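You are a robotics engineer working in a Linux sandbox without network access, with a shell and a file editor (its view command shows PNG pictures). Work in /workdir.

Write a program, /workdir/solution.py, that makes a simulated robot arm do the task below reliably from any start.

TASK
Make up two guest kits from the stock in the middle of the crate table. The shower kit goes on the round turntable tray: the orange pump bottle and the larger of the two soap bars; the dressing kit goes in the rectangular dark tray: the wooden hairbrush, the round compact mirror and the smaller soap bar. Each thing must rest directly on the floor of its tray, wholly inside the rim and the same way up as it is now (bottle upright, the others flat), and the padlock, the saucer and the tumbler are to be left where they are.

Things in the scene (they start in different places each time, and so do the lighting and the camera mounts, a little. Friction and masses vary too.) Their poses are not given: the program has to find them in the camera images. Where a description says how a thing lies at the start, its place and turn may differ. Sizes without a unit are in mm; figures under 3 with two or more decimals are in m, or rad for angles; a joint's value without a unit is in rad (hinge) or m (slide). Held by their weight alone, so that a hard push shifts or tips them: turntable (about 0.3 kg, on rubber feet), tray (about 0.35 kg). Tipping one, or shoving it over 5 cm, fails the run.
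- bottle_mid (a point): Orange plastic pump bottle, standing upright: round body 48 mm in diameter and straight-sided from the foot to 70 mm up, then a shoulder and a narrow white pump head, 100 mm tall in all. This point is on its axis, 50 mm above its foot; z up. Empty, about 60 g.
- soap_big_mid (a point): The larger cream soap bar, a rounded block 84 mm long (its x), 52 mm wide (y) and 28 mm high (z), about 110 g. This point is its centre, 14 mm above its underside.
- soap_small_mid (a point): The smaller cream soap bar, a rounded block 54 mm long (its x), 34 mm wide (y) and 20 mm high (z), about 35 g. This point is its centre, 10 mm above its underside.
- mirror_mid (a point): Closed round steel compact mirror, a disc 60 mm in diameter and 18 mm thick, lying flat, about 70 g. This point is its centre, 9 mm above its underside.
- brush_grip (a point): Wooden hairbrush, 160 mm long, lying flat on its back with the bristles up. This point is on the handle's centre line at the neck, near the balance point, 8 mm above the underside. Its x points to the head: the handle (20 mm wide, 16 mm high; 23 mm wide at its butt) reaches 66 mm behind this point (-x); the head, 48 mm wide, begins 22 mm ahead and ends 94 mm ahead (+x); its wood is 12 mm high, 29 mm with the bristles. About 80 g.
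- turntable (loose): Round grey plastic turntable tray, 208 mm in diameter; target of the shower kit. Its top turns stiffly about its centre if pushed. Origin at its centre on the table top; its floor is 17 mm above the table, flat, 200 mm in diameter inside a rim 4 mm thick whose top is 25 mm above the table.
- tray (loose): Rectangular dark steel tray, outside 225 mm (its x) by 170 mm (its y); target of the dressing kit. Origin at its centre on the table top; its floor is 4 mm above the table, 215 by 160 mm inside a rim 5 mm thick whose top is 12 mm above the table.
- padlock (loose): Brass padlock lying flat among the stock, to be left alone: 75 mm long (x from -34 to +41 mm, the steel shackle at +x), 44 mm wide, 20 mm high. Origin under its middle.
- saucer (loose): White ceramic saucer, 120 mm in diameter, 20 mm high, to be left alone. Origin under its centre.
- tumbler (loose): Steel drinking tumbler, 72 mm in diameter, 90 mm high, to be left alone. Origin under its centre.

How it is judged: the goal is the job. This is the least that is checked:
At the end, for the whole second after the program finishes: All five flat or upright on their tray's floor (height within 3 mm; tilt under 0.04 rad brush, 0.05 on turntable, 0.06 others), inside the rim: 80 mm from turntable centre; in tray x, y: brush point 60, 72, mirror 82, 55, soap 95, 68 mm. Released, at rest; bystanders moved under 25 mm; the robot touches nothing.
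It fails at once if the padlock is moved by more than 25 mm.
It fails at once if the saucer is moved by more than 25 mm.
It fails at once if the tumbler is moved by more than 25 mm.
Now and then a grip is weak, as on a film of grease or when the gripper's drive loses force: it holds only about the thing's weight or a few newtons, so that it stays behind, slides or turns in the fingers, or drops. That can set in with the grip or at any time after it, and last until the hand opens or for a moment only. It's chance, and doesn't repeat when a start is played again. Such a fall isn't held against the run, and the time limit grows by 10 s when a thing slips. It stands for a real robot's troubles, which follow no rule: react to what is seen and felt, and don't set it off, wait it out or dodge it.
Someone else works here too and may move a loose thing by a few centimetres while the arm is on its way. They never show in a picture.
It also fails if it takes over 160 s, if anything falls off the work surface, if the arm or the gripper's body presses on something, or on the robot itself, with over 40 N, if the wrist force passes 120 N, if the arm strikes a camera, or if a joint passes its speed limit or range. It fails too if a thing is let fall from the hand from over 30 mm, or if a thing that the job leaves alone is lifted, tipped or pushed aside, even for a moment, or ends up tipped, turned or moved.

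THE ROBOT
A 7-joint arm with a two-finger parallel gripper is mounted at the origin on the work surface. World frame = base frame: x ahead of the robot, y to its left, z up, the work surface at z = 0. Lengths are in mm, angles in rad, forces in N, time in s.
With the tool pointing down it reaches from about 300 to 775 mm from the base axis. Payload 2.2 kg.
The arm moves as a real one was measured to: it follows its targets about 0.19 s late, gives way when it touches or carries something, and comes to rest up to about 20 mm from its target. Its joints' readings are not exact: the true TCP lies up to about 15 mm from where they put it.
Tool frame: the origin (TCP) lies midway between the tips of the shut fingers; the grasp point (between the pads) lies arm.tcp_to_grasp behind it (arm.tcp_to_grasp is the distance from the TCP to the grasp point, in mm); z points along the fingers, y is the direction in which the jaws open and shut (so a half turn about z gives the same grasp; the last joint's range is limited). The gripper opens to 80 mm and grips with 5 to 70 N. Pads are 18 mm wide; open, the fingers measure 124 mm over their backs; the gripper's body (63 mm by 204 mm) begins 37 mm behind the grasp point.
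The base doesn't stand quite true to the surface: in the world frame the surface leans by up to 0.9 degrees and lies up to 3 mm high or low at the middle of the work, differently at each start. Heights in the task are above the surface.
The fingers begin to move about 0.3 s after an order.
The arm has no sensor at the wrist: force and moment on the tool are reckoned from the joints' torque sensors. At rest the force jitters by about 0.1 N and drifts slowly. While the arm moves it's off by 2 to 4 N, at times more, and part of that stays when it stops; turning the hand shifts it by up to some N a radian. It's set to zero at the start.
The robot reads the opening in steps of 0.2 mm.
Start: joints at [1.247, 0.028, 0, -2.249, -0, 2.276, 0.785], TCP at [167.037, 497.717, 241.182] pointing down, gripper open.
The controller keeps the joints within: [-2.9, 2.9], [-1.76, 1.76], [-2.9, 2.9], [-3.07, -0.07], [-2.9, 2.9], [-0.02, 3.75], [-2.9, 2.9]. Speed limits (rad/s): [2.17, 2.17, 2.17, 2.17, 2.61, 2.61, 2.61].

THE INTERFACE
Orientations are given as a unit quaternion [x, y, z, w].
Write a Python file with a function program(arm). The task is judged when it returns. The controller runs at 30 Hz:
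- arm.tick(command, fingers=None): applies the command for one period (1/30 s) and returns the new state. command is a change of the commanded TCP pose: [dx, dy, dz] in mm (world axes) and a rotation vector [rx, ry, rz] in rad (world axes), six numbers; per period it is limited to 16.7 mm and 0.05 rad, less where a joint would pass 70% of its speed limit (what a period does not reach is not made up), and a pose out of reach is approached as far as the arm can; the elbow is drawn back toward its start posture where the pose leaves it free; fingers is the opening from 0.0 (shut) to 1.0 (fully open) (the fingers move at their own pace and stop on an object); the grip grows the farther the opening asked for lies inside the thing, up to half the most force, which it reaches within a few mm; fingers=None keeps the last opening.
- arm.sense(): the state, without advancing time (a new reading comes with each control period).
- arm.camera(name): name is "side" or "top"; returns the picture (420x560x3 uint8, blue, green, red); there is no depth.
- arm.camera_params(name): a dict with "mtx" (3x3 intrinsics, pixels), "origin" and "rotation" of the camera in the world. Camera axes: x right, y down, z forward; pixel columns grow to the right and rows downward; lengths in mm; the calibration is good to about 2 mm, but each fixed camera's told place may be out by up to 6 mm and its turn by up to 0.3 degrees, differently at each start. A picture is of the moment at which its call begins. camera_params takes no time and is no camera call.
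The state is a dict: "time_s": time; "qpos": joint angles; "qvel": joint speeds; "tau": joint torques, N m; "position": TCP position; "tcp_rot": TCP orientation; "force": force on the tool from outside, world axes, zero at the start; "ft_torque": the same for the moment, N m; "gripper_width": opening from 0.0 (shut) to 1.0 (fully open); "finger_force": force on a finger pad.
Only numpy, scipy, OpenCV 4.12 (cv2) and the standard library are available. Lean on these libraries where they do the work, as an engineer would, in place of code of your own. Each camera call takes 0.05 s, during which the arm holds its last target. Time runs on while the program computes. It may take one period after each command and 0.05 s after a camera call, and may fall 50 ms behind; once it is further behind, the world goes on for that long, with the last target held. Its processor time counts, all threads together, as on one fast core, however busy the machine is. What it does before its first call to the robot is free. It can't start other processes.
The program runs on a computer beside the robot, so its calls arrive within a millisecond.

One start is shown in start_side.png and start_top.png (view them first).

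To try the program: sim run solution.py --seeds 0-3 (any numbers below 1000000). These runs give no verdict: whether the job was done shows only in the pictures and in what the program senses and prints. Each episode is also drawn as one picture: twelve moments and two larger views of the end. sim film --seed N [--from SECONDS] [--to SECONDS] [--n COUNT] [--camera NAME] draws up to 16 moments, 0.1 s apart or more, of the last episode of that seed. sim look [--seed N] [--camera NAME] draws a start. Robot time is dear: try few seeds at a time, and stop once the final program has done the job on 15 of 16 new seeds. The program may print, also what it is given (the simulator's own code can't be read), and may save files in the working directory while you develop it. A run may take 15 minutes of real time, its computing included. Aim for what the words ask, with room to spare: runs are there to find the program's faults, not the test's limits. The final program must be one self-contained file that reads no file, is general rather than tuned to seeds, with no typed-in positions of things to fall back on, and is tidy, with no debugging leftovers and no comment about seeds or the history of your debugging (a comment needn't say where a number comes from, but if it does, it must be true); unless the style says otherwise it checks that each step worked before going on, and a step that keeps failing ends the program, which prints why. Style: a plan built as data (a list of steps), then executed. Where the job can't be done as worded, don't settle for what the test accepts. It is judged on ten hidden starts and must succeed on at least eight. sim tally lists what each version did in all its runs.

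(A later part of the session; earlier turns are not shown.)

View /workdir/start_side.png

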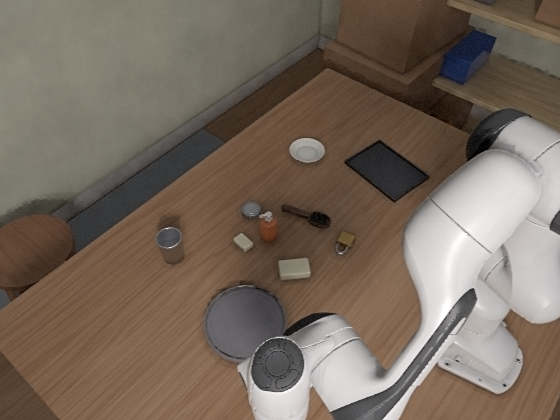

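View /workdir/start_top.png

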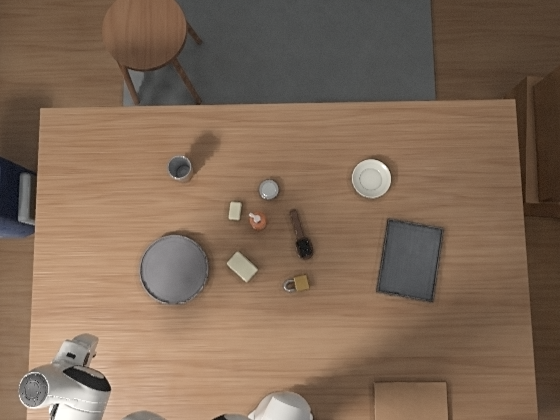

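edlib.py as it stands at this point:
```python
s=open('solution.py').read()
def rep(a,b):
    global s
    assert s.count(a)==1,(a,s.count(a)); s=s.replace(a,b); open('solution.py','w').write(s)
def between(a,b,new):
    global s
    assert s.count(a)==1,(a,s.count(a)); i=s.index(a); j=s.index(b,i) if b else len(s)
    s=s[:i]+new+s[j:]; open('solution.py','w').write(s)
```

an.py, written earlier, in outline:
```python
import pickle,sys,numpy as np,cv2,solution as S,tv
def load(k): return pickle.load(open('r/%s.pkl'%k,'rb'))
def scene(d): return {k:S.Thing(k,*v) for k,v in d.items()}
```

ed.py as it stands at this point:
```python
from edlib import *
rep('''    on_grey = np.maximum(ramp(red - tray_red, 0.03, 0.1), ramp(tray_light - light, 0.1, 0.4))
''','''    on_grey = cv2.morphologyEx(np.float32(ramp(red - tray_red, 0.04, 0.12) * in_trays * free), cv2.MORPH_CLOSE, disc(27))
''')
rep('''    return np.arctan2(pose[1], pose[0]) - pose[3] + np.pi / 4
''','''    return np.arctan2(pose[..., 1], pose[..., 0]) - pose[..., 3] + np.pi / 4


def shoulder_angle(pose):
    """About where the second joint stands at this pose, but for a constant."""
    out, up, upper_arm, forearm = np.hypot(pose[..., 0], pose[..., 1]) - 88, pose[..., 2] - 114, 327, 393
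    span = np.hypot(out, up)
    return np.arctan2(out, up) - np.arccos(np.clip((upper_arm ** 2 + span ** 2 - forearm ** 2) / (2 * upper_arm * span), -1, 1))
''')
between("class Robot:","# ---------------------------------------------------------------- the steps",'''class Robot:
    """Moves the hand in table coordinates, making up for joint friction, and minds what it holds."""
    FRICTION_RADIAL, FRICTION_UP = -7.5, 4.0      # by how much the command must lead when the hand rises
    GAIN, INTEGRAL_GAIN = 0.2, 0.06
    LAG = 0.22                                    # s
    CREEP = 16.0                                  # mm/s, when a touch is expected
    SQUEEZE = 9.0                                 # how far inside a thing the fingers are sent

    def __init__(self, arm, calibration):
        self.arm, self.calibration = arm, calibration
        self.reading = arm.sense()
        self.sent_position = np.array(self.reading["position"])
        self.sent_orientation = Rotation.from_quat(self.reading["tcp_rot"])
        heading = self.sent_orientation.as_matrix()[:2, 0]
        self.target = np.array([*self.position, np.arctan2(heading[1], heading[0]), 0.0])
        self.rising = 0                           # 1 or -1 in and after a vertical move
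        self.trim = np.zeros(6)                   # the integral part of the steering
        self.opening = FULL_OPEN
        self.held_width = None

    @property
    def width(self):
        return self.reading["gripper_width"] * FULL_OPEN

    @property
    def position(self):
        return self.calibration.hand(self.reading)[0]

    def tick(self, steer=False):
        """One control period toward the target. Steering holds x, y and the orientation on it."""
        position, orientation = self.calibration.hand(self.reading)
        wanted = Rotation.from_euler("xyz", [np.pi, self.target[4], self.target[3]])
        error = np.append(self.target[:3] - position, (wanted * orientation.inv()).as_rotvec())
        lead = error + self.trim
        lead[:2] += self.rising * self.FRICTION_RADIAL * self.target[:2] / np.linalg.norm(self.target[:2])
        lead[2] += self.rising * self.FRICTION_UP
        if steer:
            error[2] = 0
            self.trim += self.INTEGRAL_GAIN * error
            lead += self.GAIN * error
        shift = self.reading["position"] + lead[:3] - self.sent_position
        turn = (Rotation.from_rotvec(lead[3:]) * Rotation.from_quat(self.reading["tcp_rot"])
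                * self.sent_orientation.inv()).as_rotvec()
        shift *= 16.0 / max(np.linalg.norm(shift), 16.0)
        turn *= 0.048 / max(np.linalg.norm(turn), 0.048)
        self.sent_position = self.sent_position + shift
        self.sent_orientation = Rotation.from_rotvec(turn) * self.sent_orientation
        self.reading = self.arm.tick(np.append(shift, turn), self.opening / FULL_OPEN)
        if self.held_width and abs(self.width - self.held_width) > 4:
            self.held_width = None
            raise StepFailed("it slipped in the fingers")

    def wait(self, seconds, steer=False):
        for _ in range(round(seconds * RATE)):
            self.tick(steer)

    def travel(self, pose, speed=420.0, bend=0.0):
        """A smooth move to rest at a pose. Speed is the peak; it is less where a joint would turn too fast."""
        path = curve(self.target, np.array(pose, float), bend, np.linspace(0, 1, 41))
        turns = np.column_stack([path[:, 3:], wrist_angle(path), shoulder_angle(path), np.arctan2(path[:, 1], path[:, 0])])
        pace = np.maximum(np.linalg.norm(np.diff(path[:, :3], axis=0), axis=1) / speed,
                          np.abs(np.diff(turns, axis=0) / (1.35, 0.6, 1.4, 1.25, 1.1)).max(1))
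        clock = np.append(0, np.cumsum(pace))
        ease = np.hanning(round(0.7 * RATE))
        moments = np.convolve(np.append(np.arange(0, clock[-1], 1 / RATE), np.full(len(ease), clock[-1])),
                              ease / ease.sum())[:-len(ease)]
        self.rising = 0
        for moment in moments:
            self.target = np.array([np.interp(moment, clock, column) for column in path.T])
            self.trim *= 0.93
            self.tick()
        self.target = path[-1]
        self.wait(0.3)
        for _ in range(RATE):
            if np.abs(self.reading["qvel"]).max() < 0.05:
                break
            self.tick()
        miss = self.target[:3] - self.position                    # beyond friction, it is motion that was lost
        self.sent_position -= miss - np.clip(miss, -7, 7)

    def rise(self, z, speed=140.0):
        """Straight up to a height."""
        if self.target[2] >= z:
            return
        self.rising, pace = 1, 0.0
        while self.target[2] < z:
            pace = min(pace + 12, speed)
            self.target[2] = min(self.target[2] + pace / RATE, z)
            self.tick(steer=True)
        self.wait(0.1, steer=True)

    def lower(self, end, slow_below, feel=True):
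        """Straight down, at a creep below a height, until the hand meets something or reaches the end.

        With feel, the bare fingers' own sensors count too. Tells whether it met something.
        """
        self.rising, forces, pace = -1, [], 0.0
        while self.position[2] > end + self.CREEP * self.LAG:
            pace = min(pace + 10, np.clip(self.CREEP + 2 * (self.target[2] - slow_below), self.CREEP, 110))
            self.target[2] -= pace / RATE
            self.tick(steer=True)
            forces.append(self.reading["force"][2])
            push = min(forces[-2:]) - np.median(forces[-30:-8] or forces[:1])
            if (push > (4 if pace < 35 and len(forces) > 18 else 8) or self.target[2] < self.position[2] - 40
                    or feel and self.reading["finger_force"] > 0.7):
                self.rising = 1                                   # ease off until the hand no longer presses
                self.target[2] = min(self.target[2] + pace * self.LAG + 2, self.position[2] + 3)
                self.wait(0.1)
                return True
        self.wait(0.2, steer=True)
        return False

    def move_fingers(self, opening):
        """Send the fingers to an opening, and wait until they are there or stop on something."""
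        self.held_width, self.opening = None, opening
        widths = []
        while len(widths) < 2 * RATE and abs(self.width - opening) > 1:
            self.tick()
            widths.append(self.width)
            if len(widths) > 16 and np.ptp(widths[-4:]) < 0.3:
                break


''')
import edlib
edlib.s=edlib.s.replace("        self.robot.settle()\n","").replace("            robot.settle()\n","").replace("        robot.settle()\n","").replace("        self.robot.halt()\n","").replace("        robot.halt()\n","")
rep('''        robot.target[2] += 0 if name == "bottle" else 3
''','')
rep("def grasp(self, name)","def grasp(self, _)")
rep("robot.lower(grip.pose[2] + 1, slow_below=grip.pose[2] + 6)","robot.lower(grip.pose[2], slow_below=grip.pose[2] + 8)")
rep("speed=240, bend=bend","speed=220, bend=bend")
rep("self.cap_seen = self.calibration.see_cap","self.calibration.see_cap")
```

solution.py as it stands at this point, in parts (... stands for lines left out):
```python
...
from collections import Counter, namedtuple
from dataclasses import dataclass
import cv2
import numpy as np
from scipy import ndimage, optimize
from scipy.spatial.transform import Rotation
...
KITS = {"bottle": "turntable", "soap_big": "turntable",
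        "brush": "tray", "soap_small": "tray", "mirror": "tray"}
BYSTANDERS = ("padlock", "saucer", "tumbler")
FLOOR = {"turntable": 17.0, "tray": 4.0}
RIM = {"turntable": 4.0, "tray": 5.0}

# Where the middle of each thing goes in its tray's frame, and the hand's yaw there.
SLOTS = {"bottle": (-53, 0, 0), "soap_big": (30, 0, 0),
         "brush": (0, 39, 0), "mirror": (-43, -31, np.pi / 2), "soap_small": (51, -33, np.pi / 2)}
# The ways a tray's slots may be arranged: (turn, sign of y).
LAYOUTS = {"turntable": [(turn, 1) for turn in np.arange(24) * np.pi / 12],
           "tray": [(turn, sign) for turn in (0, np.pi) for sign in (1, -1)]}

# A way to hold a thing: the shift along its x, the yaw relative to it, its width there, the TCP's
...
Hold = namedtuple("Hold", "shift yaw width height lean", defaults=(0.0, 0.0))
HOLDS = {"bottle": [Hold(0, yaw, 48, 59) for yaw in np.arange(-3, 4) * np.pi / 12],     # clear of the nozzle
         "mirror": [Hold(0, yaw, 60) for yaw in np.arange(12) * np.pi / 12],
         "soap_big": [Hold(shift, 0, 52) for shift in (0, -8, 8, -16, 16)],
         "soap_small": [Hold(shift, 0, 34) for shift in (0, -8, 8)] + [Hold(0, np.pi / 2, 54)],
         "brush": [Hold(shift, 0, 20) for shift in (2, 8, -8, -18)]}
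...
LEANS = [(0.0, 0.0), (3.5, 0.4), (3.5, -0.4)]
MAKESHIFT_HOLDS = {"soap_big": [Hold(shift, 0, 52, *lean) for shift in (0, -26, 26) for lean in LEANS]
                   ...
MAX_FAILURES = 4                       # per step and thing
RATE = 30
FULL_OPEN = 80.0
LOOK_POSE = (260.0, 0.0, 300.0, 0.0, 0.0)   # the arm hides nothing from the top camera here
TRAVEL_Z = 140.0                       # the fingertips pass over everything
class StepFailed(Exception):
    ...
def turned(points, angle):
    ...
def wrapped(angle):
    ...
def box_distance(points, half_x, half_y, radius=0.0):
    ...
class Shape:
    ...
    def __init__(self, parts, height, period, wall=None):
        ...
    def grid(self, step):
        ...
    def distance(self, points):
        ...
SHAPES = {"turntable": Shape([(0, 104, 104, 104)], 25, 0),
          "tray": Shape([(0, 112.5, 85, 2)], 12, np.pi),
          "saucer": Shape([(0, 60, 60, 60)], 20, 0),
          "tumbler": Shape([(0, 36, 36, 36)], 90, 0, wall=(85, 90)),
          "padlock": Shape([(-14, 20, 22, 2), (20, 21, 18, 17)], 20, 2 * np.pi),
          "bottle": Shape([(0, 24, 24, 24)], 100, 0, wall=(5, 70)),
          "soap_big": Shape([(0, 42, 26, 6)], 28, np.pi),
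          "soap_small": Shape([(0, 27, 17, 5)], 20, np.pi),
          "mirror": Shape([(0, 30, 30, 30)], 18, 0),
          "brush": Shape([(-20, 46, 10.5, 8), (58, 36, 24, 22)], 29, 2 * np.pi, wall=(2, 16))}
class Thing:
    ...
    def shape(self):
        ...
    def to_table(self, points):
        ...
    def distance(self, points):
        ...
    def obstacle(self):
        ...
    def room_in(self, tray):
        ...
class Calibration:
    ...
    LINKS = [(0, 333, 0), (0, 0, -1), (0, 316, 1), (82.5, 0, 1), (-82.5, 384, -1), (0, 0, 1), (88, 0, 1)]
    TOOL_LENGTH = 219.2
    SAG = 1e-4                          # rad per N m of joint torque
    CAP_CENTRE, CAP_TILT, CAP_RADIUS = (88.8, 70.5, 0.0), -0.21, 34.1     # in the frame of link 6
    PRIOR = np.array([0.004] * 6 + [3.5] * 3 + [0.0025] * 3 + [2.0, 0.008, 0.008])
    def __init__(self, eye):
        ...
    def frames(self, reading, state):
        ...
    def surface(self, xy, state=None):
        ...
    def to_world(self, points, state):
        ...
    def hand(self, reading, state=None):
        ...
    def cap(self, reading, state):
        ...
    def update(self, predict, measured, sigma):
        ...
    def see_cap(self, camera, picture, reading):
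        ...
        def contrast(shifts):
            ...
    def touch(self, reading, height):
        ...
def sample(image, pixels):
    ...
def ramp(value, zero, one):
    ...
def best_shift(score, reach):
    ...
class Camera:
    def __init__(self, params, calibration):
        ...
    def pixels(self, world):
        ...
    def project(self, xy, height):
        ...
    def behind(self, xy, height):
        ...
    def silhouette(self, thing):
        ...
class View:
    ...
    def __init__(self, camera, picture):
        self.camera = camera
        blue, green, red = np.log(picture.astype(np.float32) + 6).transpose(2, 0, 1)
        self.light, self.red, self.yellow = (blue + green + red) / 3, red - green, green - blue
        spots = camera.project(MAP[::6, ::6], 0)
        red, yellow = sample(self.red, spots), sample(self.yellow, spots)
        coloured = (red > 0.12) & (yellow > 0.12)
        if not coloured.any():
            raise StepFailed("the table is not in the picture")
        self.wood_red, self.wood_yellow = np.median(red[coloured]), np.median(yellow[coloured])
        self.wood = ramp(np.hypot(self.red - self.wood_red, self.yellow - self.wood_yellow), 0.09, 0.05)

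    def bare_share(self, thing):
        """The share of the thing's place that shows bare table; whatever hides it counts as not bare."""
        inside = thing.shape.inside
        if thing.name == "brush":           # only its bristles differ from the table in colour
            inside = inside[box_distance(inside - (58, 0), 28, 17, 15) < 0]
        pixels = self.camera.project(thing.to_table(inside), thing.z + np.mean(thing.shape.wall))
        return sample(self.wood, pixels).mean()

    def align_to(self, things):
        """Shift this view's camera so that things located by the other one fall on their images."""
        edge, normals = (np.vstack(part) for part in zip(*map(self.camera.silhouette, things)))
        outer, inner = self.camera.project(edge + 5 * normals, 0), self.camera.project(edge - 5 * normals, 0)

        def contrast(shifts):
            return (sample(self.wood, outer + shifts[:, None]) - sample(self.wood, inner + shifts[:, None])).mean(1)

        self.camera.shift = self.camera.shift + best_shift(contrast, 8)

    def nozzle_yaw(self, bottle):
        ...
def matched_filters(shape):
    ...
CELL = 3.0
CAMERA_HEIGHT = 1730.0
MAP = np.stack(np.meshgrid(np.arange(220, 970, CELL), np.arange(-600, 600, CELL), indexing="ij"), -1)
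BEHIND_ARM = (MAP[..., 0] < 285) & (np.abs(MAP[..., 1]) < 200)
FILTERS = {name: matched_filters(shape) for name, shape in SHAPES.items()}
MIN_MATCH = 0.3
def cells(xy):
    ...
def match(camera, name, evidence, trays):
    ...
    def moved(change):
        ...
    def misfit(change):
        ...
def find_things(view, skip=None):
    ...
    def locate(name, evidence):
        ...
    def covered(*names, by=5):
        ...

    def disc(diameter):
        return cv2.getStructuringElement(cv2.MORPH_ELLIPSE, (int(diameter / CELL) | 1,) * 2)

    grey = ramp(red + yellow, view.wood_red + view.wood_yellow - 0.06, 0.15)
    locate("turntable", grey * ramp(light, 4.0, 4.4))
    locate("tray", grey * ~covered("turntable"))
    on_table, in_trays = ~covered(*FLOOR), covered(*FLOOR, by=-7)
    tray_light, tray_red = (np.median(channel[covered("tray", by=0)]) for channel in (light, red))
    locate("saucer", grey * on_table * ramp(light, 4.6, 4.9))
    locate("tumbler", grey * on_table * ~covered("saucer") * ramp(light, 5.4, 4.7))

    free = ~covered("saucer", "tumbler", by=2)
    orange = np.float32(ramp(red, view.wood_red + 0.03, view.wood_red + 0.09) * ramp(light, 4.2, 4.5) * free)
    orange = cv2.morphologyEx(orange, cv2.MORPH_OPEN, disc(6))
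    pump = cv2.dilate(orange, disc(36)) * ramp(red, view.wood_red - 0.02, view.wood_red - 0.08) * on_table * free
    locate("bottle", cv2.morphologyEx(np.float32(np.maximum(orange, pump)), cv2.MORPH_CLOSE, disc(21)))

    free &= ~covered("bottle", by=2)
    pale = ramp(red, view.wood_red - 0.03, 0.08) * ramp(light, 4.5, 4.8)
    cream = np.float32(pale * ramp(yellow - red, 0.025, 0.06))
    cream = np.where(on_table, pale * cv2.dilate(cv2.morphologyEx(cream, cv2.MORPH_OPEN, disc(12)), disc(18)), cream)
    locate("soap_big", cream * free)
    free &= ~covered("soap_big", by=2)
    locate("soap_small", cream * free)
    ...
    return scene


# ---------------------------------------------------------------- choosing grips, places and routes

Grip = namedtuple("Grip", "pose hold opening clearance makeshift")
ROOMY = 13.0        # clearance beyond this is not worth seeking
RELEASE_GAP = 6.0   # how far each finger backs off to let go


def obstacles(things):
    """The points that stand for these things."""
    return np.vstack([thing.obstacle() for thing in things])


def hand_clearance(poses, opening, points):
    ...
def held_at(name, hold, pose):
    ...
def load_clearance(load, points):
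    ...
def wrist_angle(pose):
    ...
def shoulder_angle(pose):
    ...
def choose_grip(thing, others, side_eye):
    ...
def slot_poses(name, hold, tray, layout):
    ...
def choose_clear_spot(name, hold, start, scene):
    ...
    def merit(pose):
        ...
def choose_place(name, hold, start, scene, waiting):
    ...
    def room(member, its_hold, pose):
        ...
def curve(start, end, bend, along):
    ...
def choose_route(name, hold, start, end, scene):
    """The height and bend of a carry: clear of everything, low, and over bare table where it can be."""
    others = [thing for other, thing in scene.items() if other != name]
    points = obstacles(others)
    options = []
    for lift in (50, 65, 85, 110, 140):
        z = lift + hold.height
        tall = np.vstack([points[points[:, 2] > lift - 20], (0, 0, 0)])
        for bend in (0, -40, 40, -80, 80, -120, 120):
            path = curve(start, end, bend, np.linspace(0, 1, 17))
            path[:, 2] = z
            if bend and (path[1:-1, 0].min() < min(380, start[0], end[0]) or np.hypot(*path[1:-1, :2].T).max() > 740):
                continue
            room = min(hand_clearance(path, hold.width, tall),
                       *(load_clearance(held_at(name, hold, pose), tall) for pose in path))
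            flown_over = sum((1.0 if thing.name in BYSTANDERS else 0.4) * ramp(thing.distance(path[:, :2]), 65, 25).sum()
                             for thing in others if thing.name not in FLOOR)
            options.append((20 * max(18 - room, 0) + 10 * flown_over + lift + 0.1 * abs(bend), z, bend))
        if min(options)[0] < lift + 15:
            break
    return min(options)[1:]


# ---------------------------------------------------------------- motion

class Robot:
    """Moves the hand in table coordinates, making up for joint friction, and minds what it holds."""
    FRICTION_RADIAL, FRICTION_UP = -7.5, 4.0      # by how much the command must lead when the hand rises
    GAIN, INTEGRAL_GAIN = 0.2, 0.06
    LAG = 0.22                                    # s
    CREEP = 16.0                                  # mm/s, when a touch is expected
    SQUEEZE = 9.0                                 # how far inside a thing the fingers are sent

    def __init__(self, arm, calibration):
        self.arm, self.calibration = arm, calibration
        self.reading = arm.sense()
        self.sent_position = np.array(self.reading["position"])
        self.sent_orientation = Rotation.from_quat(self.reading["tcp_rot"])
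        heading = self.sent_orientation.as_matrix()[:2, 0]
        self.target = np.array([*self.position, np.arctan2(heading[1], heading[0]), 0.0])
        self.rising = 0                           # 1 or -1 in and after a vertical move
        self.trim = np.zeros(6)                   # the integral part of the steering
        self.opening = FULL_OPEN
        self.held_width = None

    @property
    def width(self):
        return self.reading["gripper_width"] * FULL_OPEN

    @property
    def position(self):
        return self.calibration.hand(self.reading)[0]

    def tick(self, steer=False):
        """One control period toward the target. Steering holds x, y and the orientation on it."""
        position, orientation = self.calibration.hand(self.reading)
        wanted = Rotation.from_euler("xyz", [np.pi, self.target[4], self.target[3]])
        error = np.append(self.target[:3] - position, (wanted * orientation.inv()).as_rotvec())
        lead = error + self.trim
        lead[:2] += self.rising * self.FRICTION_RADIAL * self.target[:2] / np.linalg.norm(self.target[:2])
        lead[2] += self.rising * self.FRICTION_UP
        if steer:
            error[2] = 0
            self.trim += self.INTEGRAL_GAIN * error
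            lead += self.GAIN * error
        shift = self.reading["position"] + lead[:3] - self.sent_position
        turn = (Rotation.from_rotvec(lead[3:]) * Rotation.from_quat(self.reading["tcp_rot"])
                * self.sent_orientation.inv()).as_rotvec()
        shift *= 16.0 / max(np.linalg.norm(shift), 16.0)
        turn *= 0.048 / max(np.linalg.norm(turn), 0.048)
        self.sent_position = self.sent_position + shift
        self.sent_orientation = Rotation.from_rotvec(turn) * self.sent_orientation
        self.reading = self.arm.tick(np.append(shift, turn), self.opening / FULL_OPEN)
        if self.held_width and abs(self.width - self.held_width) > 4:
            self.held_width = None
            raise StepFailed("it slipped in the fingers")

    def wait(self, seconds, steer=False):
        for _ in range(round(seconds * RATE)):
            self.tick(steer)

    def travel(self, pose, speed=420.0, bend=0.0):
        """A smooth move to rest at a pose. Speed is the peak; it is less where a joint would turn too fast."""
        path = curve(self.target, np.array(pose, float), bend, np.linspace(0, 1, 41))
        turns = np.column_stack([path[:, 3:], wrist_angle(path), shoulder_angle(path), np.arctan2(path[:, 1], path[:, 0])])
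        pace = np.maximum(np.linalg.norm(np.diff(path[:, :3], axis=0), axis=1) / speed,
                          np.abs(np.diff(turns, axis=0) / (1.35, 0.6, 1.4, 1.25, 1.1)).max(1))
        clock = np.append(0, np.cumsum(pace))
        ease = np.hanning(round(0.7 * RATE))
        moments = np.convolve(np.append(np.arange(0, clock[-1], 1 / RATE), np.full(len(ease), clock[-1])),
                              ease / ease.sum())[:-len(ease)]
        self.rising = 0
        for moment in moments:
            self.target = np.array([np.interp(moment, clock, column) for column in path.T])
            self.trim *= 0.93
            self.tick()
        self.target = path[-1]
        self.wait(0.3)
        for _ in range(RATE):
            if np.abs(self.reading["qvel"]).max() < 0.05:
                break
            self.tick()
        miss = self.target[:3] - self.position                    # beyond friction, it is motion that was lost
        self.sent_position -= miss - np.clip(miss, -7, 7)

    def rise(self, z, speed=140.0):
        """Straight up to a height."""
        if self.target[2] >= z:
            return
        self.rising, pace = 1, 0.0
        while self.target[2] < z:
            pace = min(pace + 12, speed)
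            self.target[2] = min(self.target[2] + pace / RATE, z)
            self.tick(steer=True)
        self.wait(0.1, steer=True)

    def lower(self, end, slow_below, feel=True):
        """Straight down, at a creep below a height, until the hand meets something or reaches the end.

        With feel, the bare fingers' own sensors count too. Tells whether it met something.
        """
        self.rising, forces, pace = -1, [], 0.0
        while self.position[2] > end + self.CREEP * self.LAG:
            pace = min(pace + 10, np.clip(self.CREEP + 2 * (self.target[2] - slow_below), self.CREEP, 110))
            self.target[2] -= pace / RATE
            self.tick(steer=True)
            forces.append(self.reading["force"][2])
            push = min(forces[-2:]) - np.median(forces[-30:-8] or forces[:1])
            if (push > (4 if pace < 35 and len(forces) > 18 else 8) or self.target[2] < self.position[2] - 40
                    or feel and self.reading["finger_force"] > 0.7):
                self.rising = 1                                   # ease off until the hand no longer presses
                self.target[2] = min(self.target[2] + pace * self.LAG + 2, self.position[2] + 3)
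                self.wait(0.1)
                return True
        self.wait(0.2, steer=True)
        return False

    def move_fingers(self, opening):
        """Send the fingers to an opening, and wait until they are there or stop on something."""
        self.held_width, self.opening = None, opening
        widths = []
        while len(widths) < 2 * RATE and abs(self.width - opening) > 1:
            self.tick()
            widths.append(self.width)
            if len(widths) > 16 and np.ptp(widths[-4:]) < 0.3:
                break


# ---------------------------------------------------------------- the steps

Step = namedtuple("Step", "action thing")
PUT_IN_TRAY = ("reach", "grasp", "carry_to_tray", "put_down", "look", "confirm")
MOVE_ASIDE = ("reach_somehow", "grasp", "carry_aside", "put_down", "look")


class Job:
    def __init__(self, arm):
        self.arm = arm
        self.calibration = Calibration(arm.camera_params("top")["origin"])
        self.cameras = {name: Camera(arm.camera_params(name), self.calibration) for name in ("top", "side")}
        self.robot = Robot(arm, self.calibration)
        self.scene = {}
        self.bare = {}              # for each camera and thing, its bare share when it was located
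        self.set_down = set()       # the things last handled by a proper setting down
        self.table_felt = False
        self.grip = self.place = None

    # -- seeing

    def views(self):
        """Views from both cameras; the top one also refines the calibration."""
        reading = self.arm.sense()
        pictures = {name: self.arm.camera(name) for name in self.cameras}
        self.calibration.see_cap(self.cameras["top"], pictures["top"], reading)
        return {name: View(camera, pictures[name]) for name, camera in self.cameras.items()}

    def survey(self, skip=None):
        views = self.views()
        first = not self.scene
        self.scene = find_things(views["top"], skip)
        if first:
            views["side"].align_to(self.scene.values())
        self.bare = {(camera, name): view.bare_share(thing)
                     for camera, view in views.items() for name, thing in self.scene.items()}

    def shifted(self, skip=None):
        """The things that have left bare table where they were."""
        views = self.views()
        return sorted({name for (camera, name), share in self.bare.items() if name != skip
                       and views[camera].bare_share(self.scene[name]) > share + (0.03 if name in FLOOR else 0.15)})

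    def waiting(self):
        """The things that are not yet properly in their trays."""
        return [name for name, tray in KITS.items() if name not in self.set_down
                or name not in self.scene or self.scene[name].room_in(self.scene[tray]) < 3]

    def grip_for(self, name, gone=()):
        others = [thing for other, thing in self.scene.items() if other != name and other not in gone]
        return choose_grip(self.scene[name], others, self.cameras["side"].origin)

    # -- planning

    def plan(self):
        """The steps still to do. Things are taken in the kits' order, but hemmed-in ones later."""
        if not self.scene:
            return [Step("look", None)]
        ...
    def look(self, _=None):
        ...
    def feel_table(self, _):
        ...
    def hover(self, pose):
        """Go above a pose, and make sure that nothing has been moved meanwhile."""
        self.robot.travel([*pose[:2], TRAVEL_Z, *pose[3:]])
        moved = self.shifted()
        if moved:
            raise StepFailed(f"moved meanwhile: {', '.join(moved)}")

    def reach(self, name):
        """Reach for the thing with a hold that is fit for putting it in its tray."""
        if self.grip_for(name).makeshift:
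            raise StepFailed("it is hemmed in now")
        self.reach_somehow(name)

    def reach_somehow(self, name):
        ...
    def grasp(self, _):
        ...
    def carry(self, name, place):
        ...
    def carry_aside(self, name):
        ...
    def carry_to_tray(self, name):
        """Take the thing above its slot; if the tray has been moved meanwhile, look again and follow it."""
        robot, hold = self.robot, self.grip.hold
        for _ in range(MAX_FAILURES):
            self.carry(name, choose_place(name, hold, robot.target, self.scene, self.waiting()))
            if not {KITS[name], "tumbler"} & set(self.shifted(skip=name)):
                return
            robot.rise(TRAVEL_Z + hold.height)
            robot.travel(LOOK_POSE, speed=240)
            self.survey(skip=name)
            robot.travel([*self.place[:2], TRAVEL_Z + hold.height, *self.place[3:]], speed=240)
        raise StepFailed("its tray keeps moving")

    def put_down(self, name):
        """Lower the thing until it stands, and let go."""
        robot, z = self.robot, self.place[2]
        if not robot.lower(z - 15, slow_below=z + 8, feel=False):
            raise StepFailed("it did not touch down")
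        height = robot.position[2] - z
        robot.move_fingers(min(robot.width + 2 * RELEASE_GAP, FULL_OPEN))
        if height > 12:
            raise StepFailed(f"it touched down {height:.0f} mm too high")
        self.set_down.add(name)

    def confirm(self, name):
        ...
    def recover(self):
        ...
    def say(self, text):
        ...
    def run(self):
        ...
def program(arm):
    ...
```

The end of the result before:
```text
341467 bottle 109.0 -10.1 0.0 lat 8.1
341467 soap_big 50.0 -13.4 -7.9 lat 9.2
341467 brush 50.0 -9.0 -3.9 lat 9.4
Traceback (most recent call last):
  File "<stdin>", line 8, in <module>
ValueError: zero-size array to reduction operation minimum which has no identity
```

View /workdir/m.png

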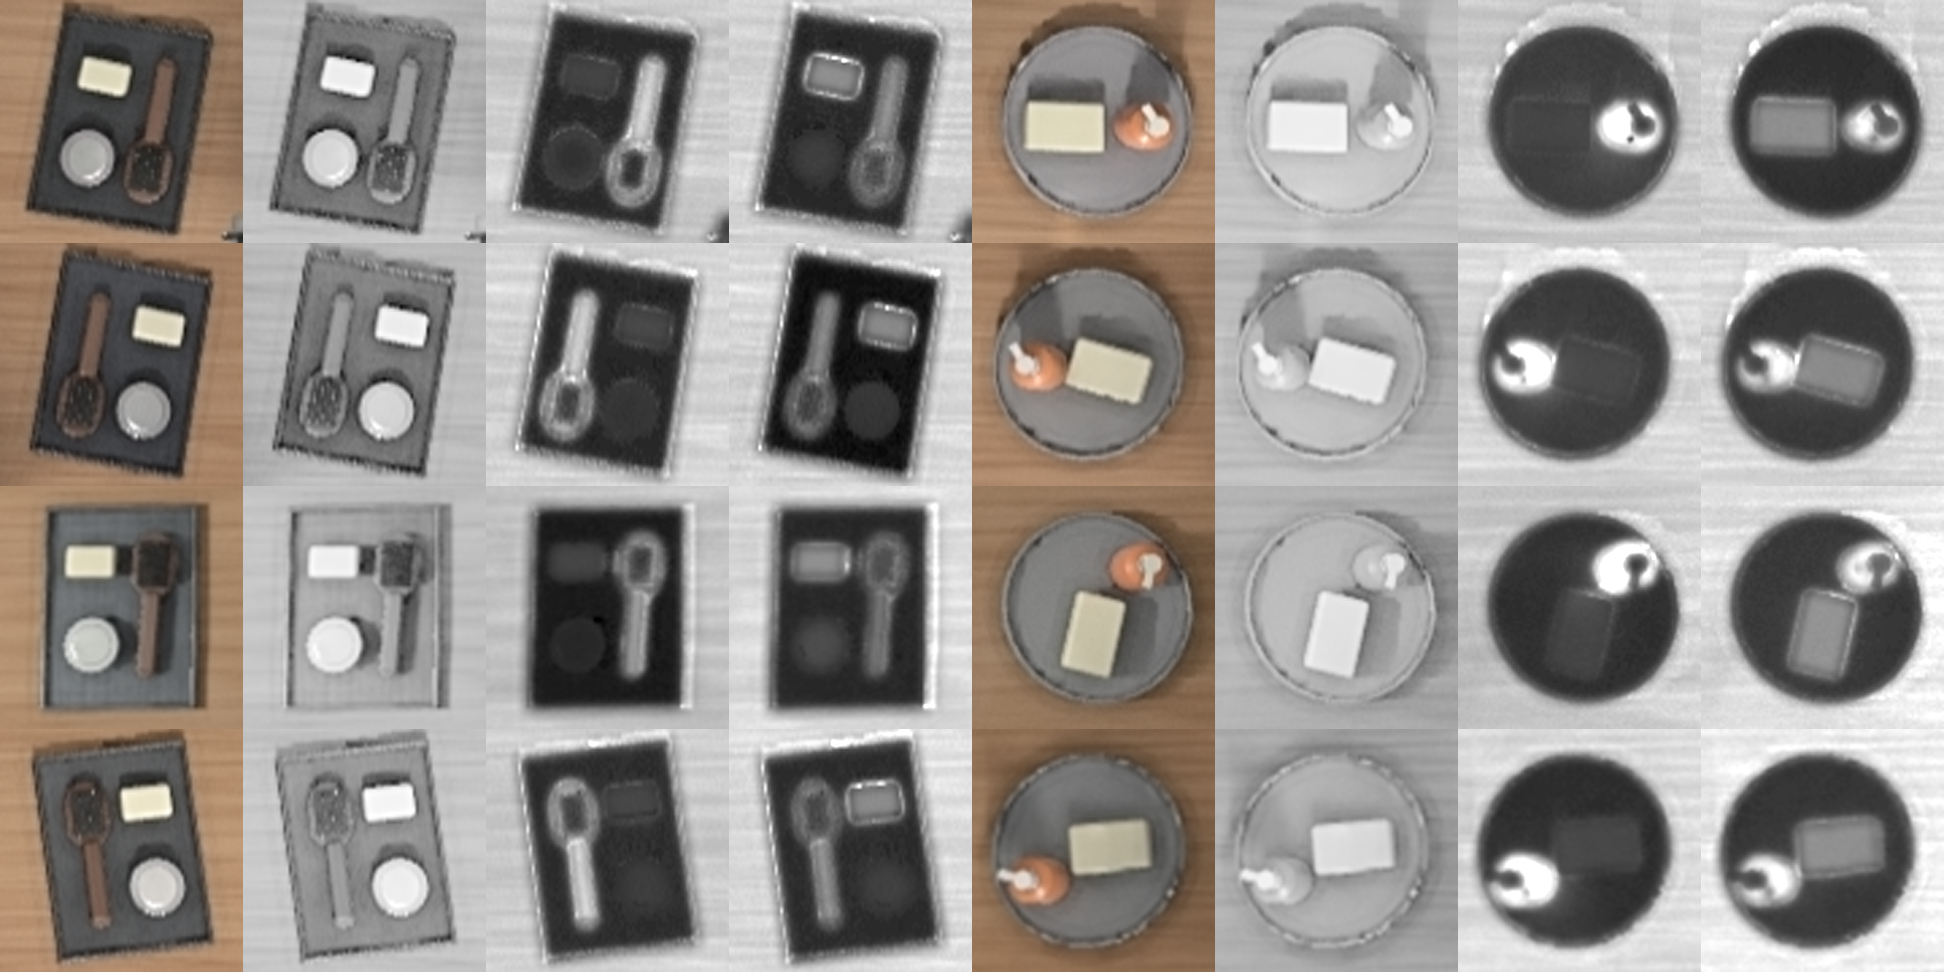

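```bash
cd /workdir; cat > ed.py <<'E'
from edlib import *
rep('"bottle": (-53, 0, 0), "soap_big": (30, 0, 0)','"bottle": (-55, 0, 0), "soap_big": (32, 0, 0)')
rep("covered(*FLOOR, by=-7)","covered(*FLOOR, by=-12)")
rep("ramp(red - tray_red, 0.04, 0.12)","ramp(red - tray_red, 0.06, 0.14)")
rep("cv2.MORPH_CLOSE, disc(27))","cv2.MORPH_CLOSE, disc(33))")
between("    orange = np.float32(",'    free &= ~covered("bottle"','''    orange = np.where(in_trays, ramp(red, 0.18, 0.28), ramp(red, view.wood_red + 0.03, view.wood_red + 0.09))
    orange = cv2.morphologyEx(np.float32(orange * ramp(light, 4.4, 4.6) * free), cv2.MORPH_OPEN, disc(6))
    white = np.where(on_table, ramp(red, view.wood_red - 0.02, view.wood_red - 0.08), ramp(light, 5.05, 5.25))
    pump = white * cv2.dilate(orange, disc(30)) * free
    locate("bottle", cv2.morphologyEx(np.float32(np.maximum(orange, pump)), cv2.MORPH_CLOSE, disc(21)))

''')
between("        self.wood = ramp(np.hypot","    def align_to",'''        self.unlike_wood = np.hypot(self.red - self.wood_red, self.yellow - self.wood_yellow)

    def patches(self, things):
        """For each thing, the pixels that show it and are plainly not of the table's colour."""
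        coloured = np.uint8(self.unlike_wood > 0.13)
        _, labels, stats, _ = cv2.connectedComponentsWithStats(coloured)
        maybe_arm = stats[labels, cv2.CC_STAT_AREA] > 9000
        patches = {}
        for thing in things:
            outline = np.zeros_like(coloured)
            cv2.fillPoly(outline, [np.int32(np.round(self.camera.project(self.camera.silhouette(thing)[0], 0)))], 1)
            margin = np.ones((5, 5), np.uint8)
            patches[thing.name] = np.nonzero(coloured & np.where(maybe_arm, cv2.erode(outline, margin), cv2.dilate(outline, margin)))
        return patches

    def bared(self, earlier, patch):
        """How wide a strip (in pixels) of a patch in an earlier view shows bare table now.

        The arm is not of the table's colour, so what it hides does not count.
        """
        bare = self.unlike_wood[patch] < np.minimum(0.1, earlier.unlike_wood[patch] - 0.1)
        return bare.sum() / np.sqrt(max(bare.size, 100))

''')
rep("""            return (sample(self.wood, outer + shifts[:, None]) - sample(self.wood, inner + shifts[:, None])).mean(1)""","""            return (sample(wood, outer + shifts[:, None]) - sample(wood, inner + shifts[:, None])).mean(1)""")
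rep("self.camera.project(edge - 5 * normals, 0)\n","self.camera.project(edge - 5 * normals, 0)\n        wood = ramp(self.unlike_wood, 0.14, 0.06)\n")
rep("        self.bare = {}              # for each camera and thing, its bare share when it was located\n","        self.surveyed = {}          # for each camera, its view when the things were located, and their patches\n")
between("        self.bare = {(camera","    def waiting",'''        on_table = [thing for thing in self.scene.values() if not thing.z]
        self.surveyed = {camera: (view, view.patches(on_table)) for camera, view in views.items()}

    def shifted(self):
        """The things that have left bare table where they were."""
        views = self.views()
        return sorted({name for camera, (earlier, patches) in self.surveyed.items()
                       for name, patch in patches.items() if views[camera].bared(earlier, patch) > 0.8})

''')
rep("self.shifted(skip=name)","self.shifted()")
rep('''                self.rising = 1                                   # ease off until the hand no longer presses
                self.target[2] = min(self.target[2] + pace * self.LAG + 2, self.position[2] + 3)
''','''                self.rising = 0.2                                 # ease off until the hand no longer presses
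                self.target[2] = self.position[2] + 5
''')
rep("# 1 or -1 in and after a vertical move","# from -1 to 1: which way friction is to be overcome")
rep("    return min(options)[1:]\n","    _, z, bend = min(options)\n    return z + CARRY_SAG, bend\n")
rep("RELEASE_GAP = 6.0   # how far each finger backs off to let go\n","RELEASE_GAP = 6.0   # how far each finger backs off to let go, at the least\nCARRY_SAG = 8.0     # how far the hand runs below its path when it moves sideways\n")
rep("(1.35, 0.6, 1.4, 1.25, 1.1)","(1.3, 0.6, 1.3, 1.2, 1.0)"); rep("speed=420.0","speed=390.0")
rep('''        robot.move_fingers(min(robot.width + 2 * RELEASE_GAP, FULL_OPEN))
        if height''','''        room = hand_clearance(self.place, robot.width, obstacles(self.others(name)))
        robot.move_fingers(min(robot.width + 2 * np.clip(room / 2, RELEASE_GAP, 12), FULL_OPEN))
        if height''')
between("    def grip_for(","    # -- planning",'''    def others(self, *names):
        return [thing for name, thing in self.scene.items() if name not in names]

    def grip_for(self, name, gone=()):
        return choose_grip(self.scene[name], self.others(name, *gone), self.cameras["side"].origin)

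''')
E
python3 ed.py; cat > rp.py <<'E'
# replay recorded surveys and hover checks with the current vision
import an,cv2,numpy as np,solution as S,sys,tv,collections
T=[]; show=sys.argv[1]
for k in sys.argv[2:]:
    D=an.load(k); looks=[(e[2],e[3]) for e in D['EV'] if e[0]=='look']; print('==',k); I=D['I']; sv=None
    for (n,rd,top,st,sc0),(_,_,side,_,_) in zip(I[::2],I[1::2]):
        c=S.Calibration(D['P']['top']['origin']); c.state=st; t=rd['time_s']
        cams={n:S.Camera(D['P'][n],c) for n in('top','side')}; cams['side'].shift=D['shift']
        V={'top':S.View(cams['top'],top),'side':S.View(cams['side'],side)}
        if any(a<t<=b for a,b in looks):
            try: sc=S.find_things(V['top'])
            except S.StepFailed as e: print(t,e); continue
            sv={n:(v,v.patches([x for x in sc.values() if not x.z])) for n,v in V.items()}
            J=tv.draw(top,cams['top'],sc,3)
            if sc[show].z:
                u=cams['top'].project(sc[S.KITS[show]].xy,0)*3; T.append(cv2.getRectSubPix(J,(270,270),tuple(u)))
        elif sv:
            ev=[e for e in D['EV'] if e[2]<t<=e[3]][-1]; r={(n,x):V[n].bared(v,p) for n,(v,P) in sv.items() for x,p in P.items() if not (ev[0].startswith('carry') and x==ev[1])}
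            sens=''
            if ev[0]=='reach_somehow' and ev[1] in sv['side'][1]:
                v,P=sv['side']; p=P[ev[1]]; o=[]
                for d in ((3,0),(-3,0),(0,4),(0,-4)):
                    W=S.View(cams['side'],np.roll(side,d,(0,1))); o.append(W.bared(v,p))
                sens='if moved %s'%np.array(o)
            print('%.1f'%t,ev[0],ev[1],{k:round(float(v),2) for k,v in r.items() if v>.25},sens)
print({n:np.round(np.percentile(v,[0,50]),2) for n,v in tv.sc.items()})
T+=[T[0]*0]*(-len(T)%7); cv2.imwrite('m_%s.png'%show,np.vstack([np.hstack(T[i:i+7]) for i in range(0,len(T),7)]))
E
python3 rp.py brush 341467 349831 364693 360970; python3 rp.py bottle 341467 349831 364693 360970 >/dev/null; python3 -c "
import cv2,numpy as np
cv2.imwrite('m.png',np.vstack([cv2.imread('m_brush.png'),cv2.imread('m_bottle.png')]))"
```

View /workdir/m.png

```text
== 341467
6.1 feel_table None {('top', 'bottle'): 8.24, ('top', 'padlock'): 0.44, ('side', 'bottle'): 4.46, ('side', 'brush'): 0.47} 
12.2 feel_table None {('top', 'tumbler'): 0.49, ('top', 'brush'): 0.27, ('side', 'brush'): 0.6} 
18.6 reach_somehow bottle {('top', 'padlock'): 0.25, ('side', 'brush'): 0.53} if moved [2.2 2.  4.9 4.8]
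24.9 carry_to_tray bottle {('side', 'turntable'): 0.34, ('side', 'brush'): 0.45, ('side', 'padlock'): 0.26} 
35.3 reach_somehow soap_big {('top', 'soap_big'): 0.41, ('side', 'brush'): 0.48} if moved [2.1 1.8 3.8 4.1]
43.0 carry_to_tray soap_big {('side', 'brush'): 0.48} 
52.6 reach_somehow brush {('top', 'brush'): 0.7, ('side', 'turntable'): 0.57, ('side', 'brush'): 0.84} if moved [3.1 4.3 3.4 4.7]
60.0 carry_to_tray brush {('top', 'tray'): 0.4, ('side', 'tray'): 0.26} 
72.9 reach_somehow brush {('side', 'tray'): 0.29} 
82.7 reach_somehow brush {('side', 'tray'): 0.37} 
92.2 reach_somehow brush {} 
97.2 carry_to_tray brush {} 
106.9 reach_somehow soap_small {} if moved [2.3 2.3 4.5 4.8]
113.3 carry_to_tray soap_small {('top', 'tray'): 0.25, ('side', 'tray'): 0.45} 
122.0 reach_somehow mirror {('side', 'turntable'): 0.94} if moved [3.1 3.  3.5 3.7]
130.2 carry_to_tray mirror {} 
== 349831
6.5 feel_table None {('top', 'brush'): 0.59, ('side', 'brush'): 0.25} 
12.7 reach_somehow bottle {('side', 'tray'): 0.96, ('side', 'saucer'): 1.26, ('side', 'bottle'): 3.9, ('side', 'brush'): 0.42} if moved [2.2 6.3 3.7 9.1]
19.9 carry_to_tray bottle {('top', 'brush'): 0.59, ('side', 'turntable'): 0.89, ('side', 'saucer'): 1.44, ('side', 'brush'): 0.67} 
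27.6 reach_somehow soap_big {('top', 'brush'): 0.46, ('side', 'tray'): 0.33, ('side', 'brush'): 0.26} if moved [2.7 1.2 4.2 4.7]
35.9 carry_to_tray soap_big {('top', 'saucer'): 0.32, ('top', 'brush'): 0.54, ('side', 'brush'): 0.6, ('side', 'padlock'): 0.73} 
45.4 reach_somehow brush {('top', 'saucer'): 0.32, ('side', 'tray'): 0.72, ('side', 'brush'): 0.78} if moved [1.4 2.4 2.3 3.2]
52.6 carry_to_tray brush {('top', 'saucer'): 0.66, ('side', 'tray'): 0.55, ('side', 'saucer'): 0.42} 
61.1 reach_somehow soap_small {('top', 'padlock'): 0.84, ('side', 'tray'): 0.27} if moved [3.  2.4 4.  3.8]
68.3 carry_to_tray soap_small {('side', 'tray'): 1.05} 
78.7 reach_somehow mirror {('top', 'saucer'): 0.43, ('top', 'mirror'): 0.54, ('top', 'padlock'): 0.25, ('side', 'tray'): 0.33, ('side', 'padlock'): 0.46} if moved [2.9 2.3 3.2 3.4]
86.9 carry_to_tray mirror {('top', 'saucer'): 0.6, ('side', 'tray'): 0.66, ('side', 'saucer'): 0.57} 
== 364693
6.0 feel_table None {('side', 'padlock'): 0.35} 
12.4 reach_somehow bottle {('top', 'tumbler'): 0.49, ('top', 'padlock'): 0.98} if moved [1.5 1.8 4.5 4.4]
18.9 carry_to_tray bottle {} 
26.8 reach_somehow soap_big {('top', 'brush'): 1.19} if moved [1.4 3.5 2.8 3.3]
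34.1 carry_to_tray soap_big {} 
41.9 reach_somehow brush {} if moved [2.7 3.1 3.2 2.8]
49.4 carry_to_tray brush {} 
58.9 reach_somehow soap_small {('top', 'padlock'): 0.97} if moved [3.4 3.7 4.1 3.3]
67.1 carry_to_tray soap_small {('top', 'tray'): 0.51} 
77.2 reach_somehow mirror {} if moved [2.8 2.3 3.3 3.8]
84.0 carry_to_tray mirror {('top', 'tray'): 0.32} 
== 360970
5.1 feel_table None {('side', 'tray'): 0.45, ('side', 'bottle'): 0.66, ('side', 'brush'): 0.34} 
11.5 reach_somehow bottle {('side', 'tray'): 0.68} if moved [2.1 2.8 4.7 4.8]
17.6 carry_to_tray bottle {('side', 'turntable'): 0.74} 
25.2 reach_somehow soap_big {('side', 'tray'): 0.53} if moved [2.6 2.2 3.8 2.4]
30.2 carry_to_tray soap_big {('top', 'turntable'): 0.27} 
37.4 reach_somehow brush {('side', 'tray'): 1.08} if moved [2.8 1.6 4.5 3.5]
42.8 carry_to_tray brush {('top', 'tray'): 0.45, ('side', 'tray'): 1.28} 
51.0 reach_somehow soap_small {('side', 'tray'): 1.1, ('side', 'mirror'): 0.25} if moved [3.5 3.6 2.3 3.1]
57.0 carry_to_tray soap_small {('top', 'tumbler'): 0.65, ('side', 'tray'): 1.12, ('side', 'tumbler'): 0.3} 
66.9 reach_somehow mirror {('top', 'padlock'): 0.4, ('side', 'tray'): 1.2} if moved [3.2 2.9 3.3 3.6]
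73.5 carry_to_tray mirror {('side', 'tray'): 0.41} 
{'turntable': array([0.8, 0.9]), 'tray': array([0.7, 0.8]), 'saucer': array([0.9, 1. ]), 'tumbler': array([0.7, 0.8]), 'bottle': array([0.6, 0.8]), 'soap_big': array([0.7, 0.9]), 'soap_small': array([0.8, 1. ]), 'mirror': array([0.9, 0.9]), 'brush': array([0.6, 0.7]), 'padlock': array([0.8, 0.8])}
```

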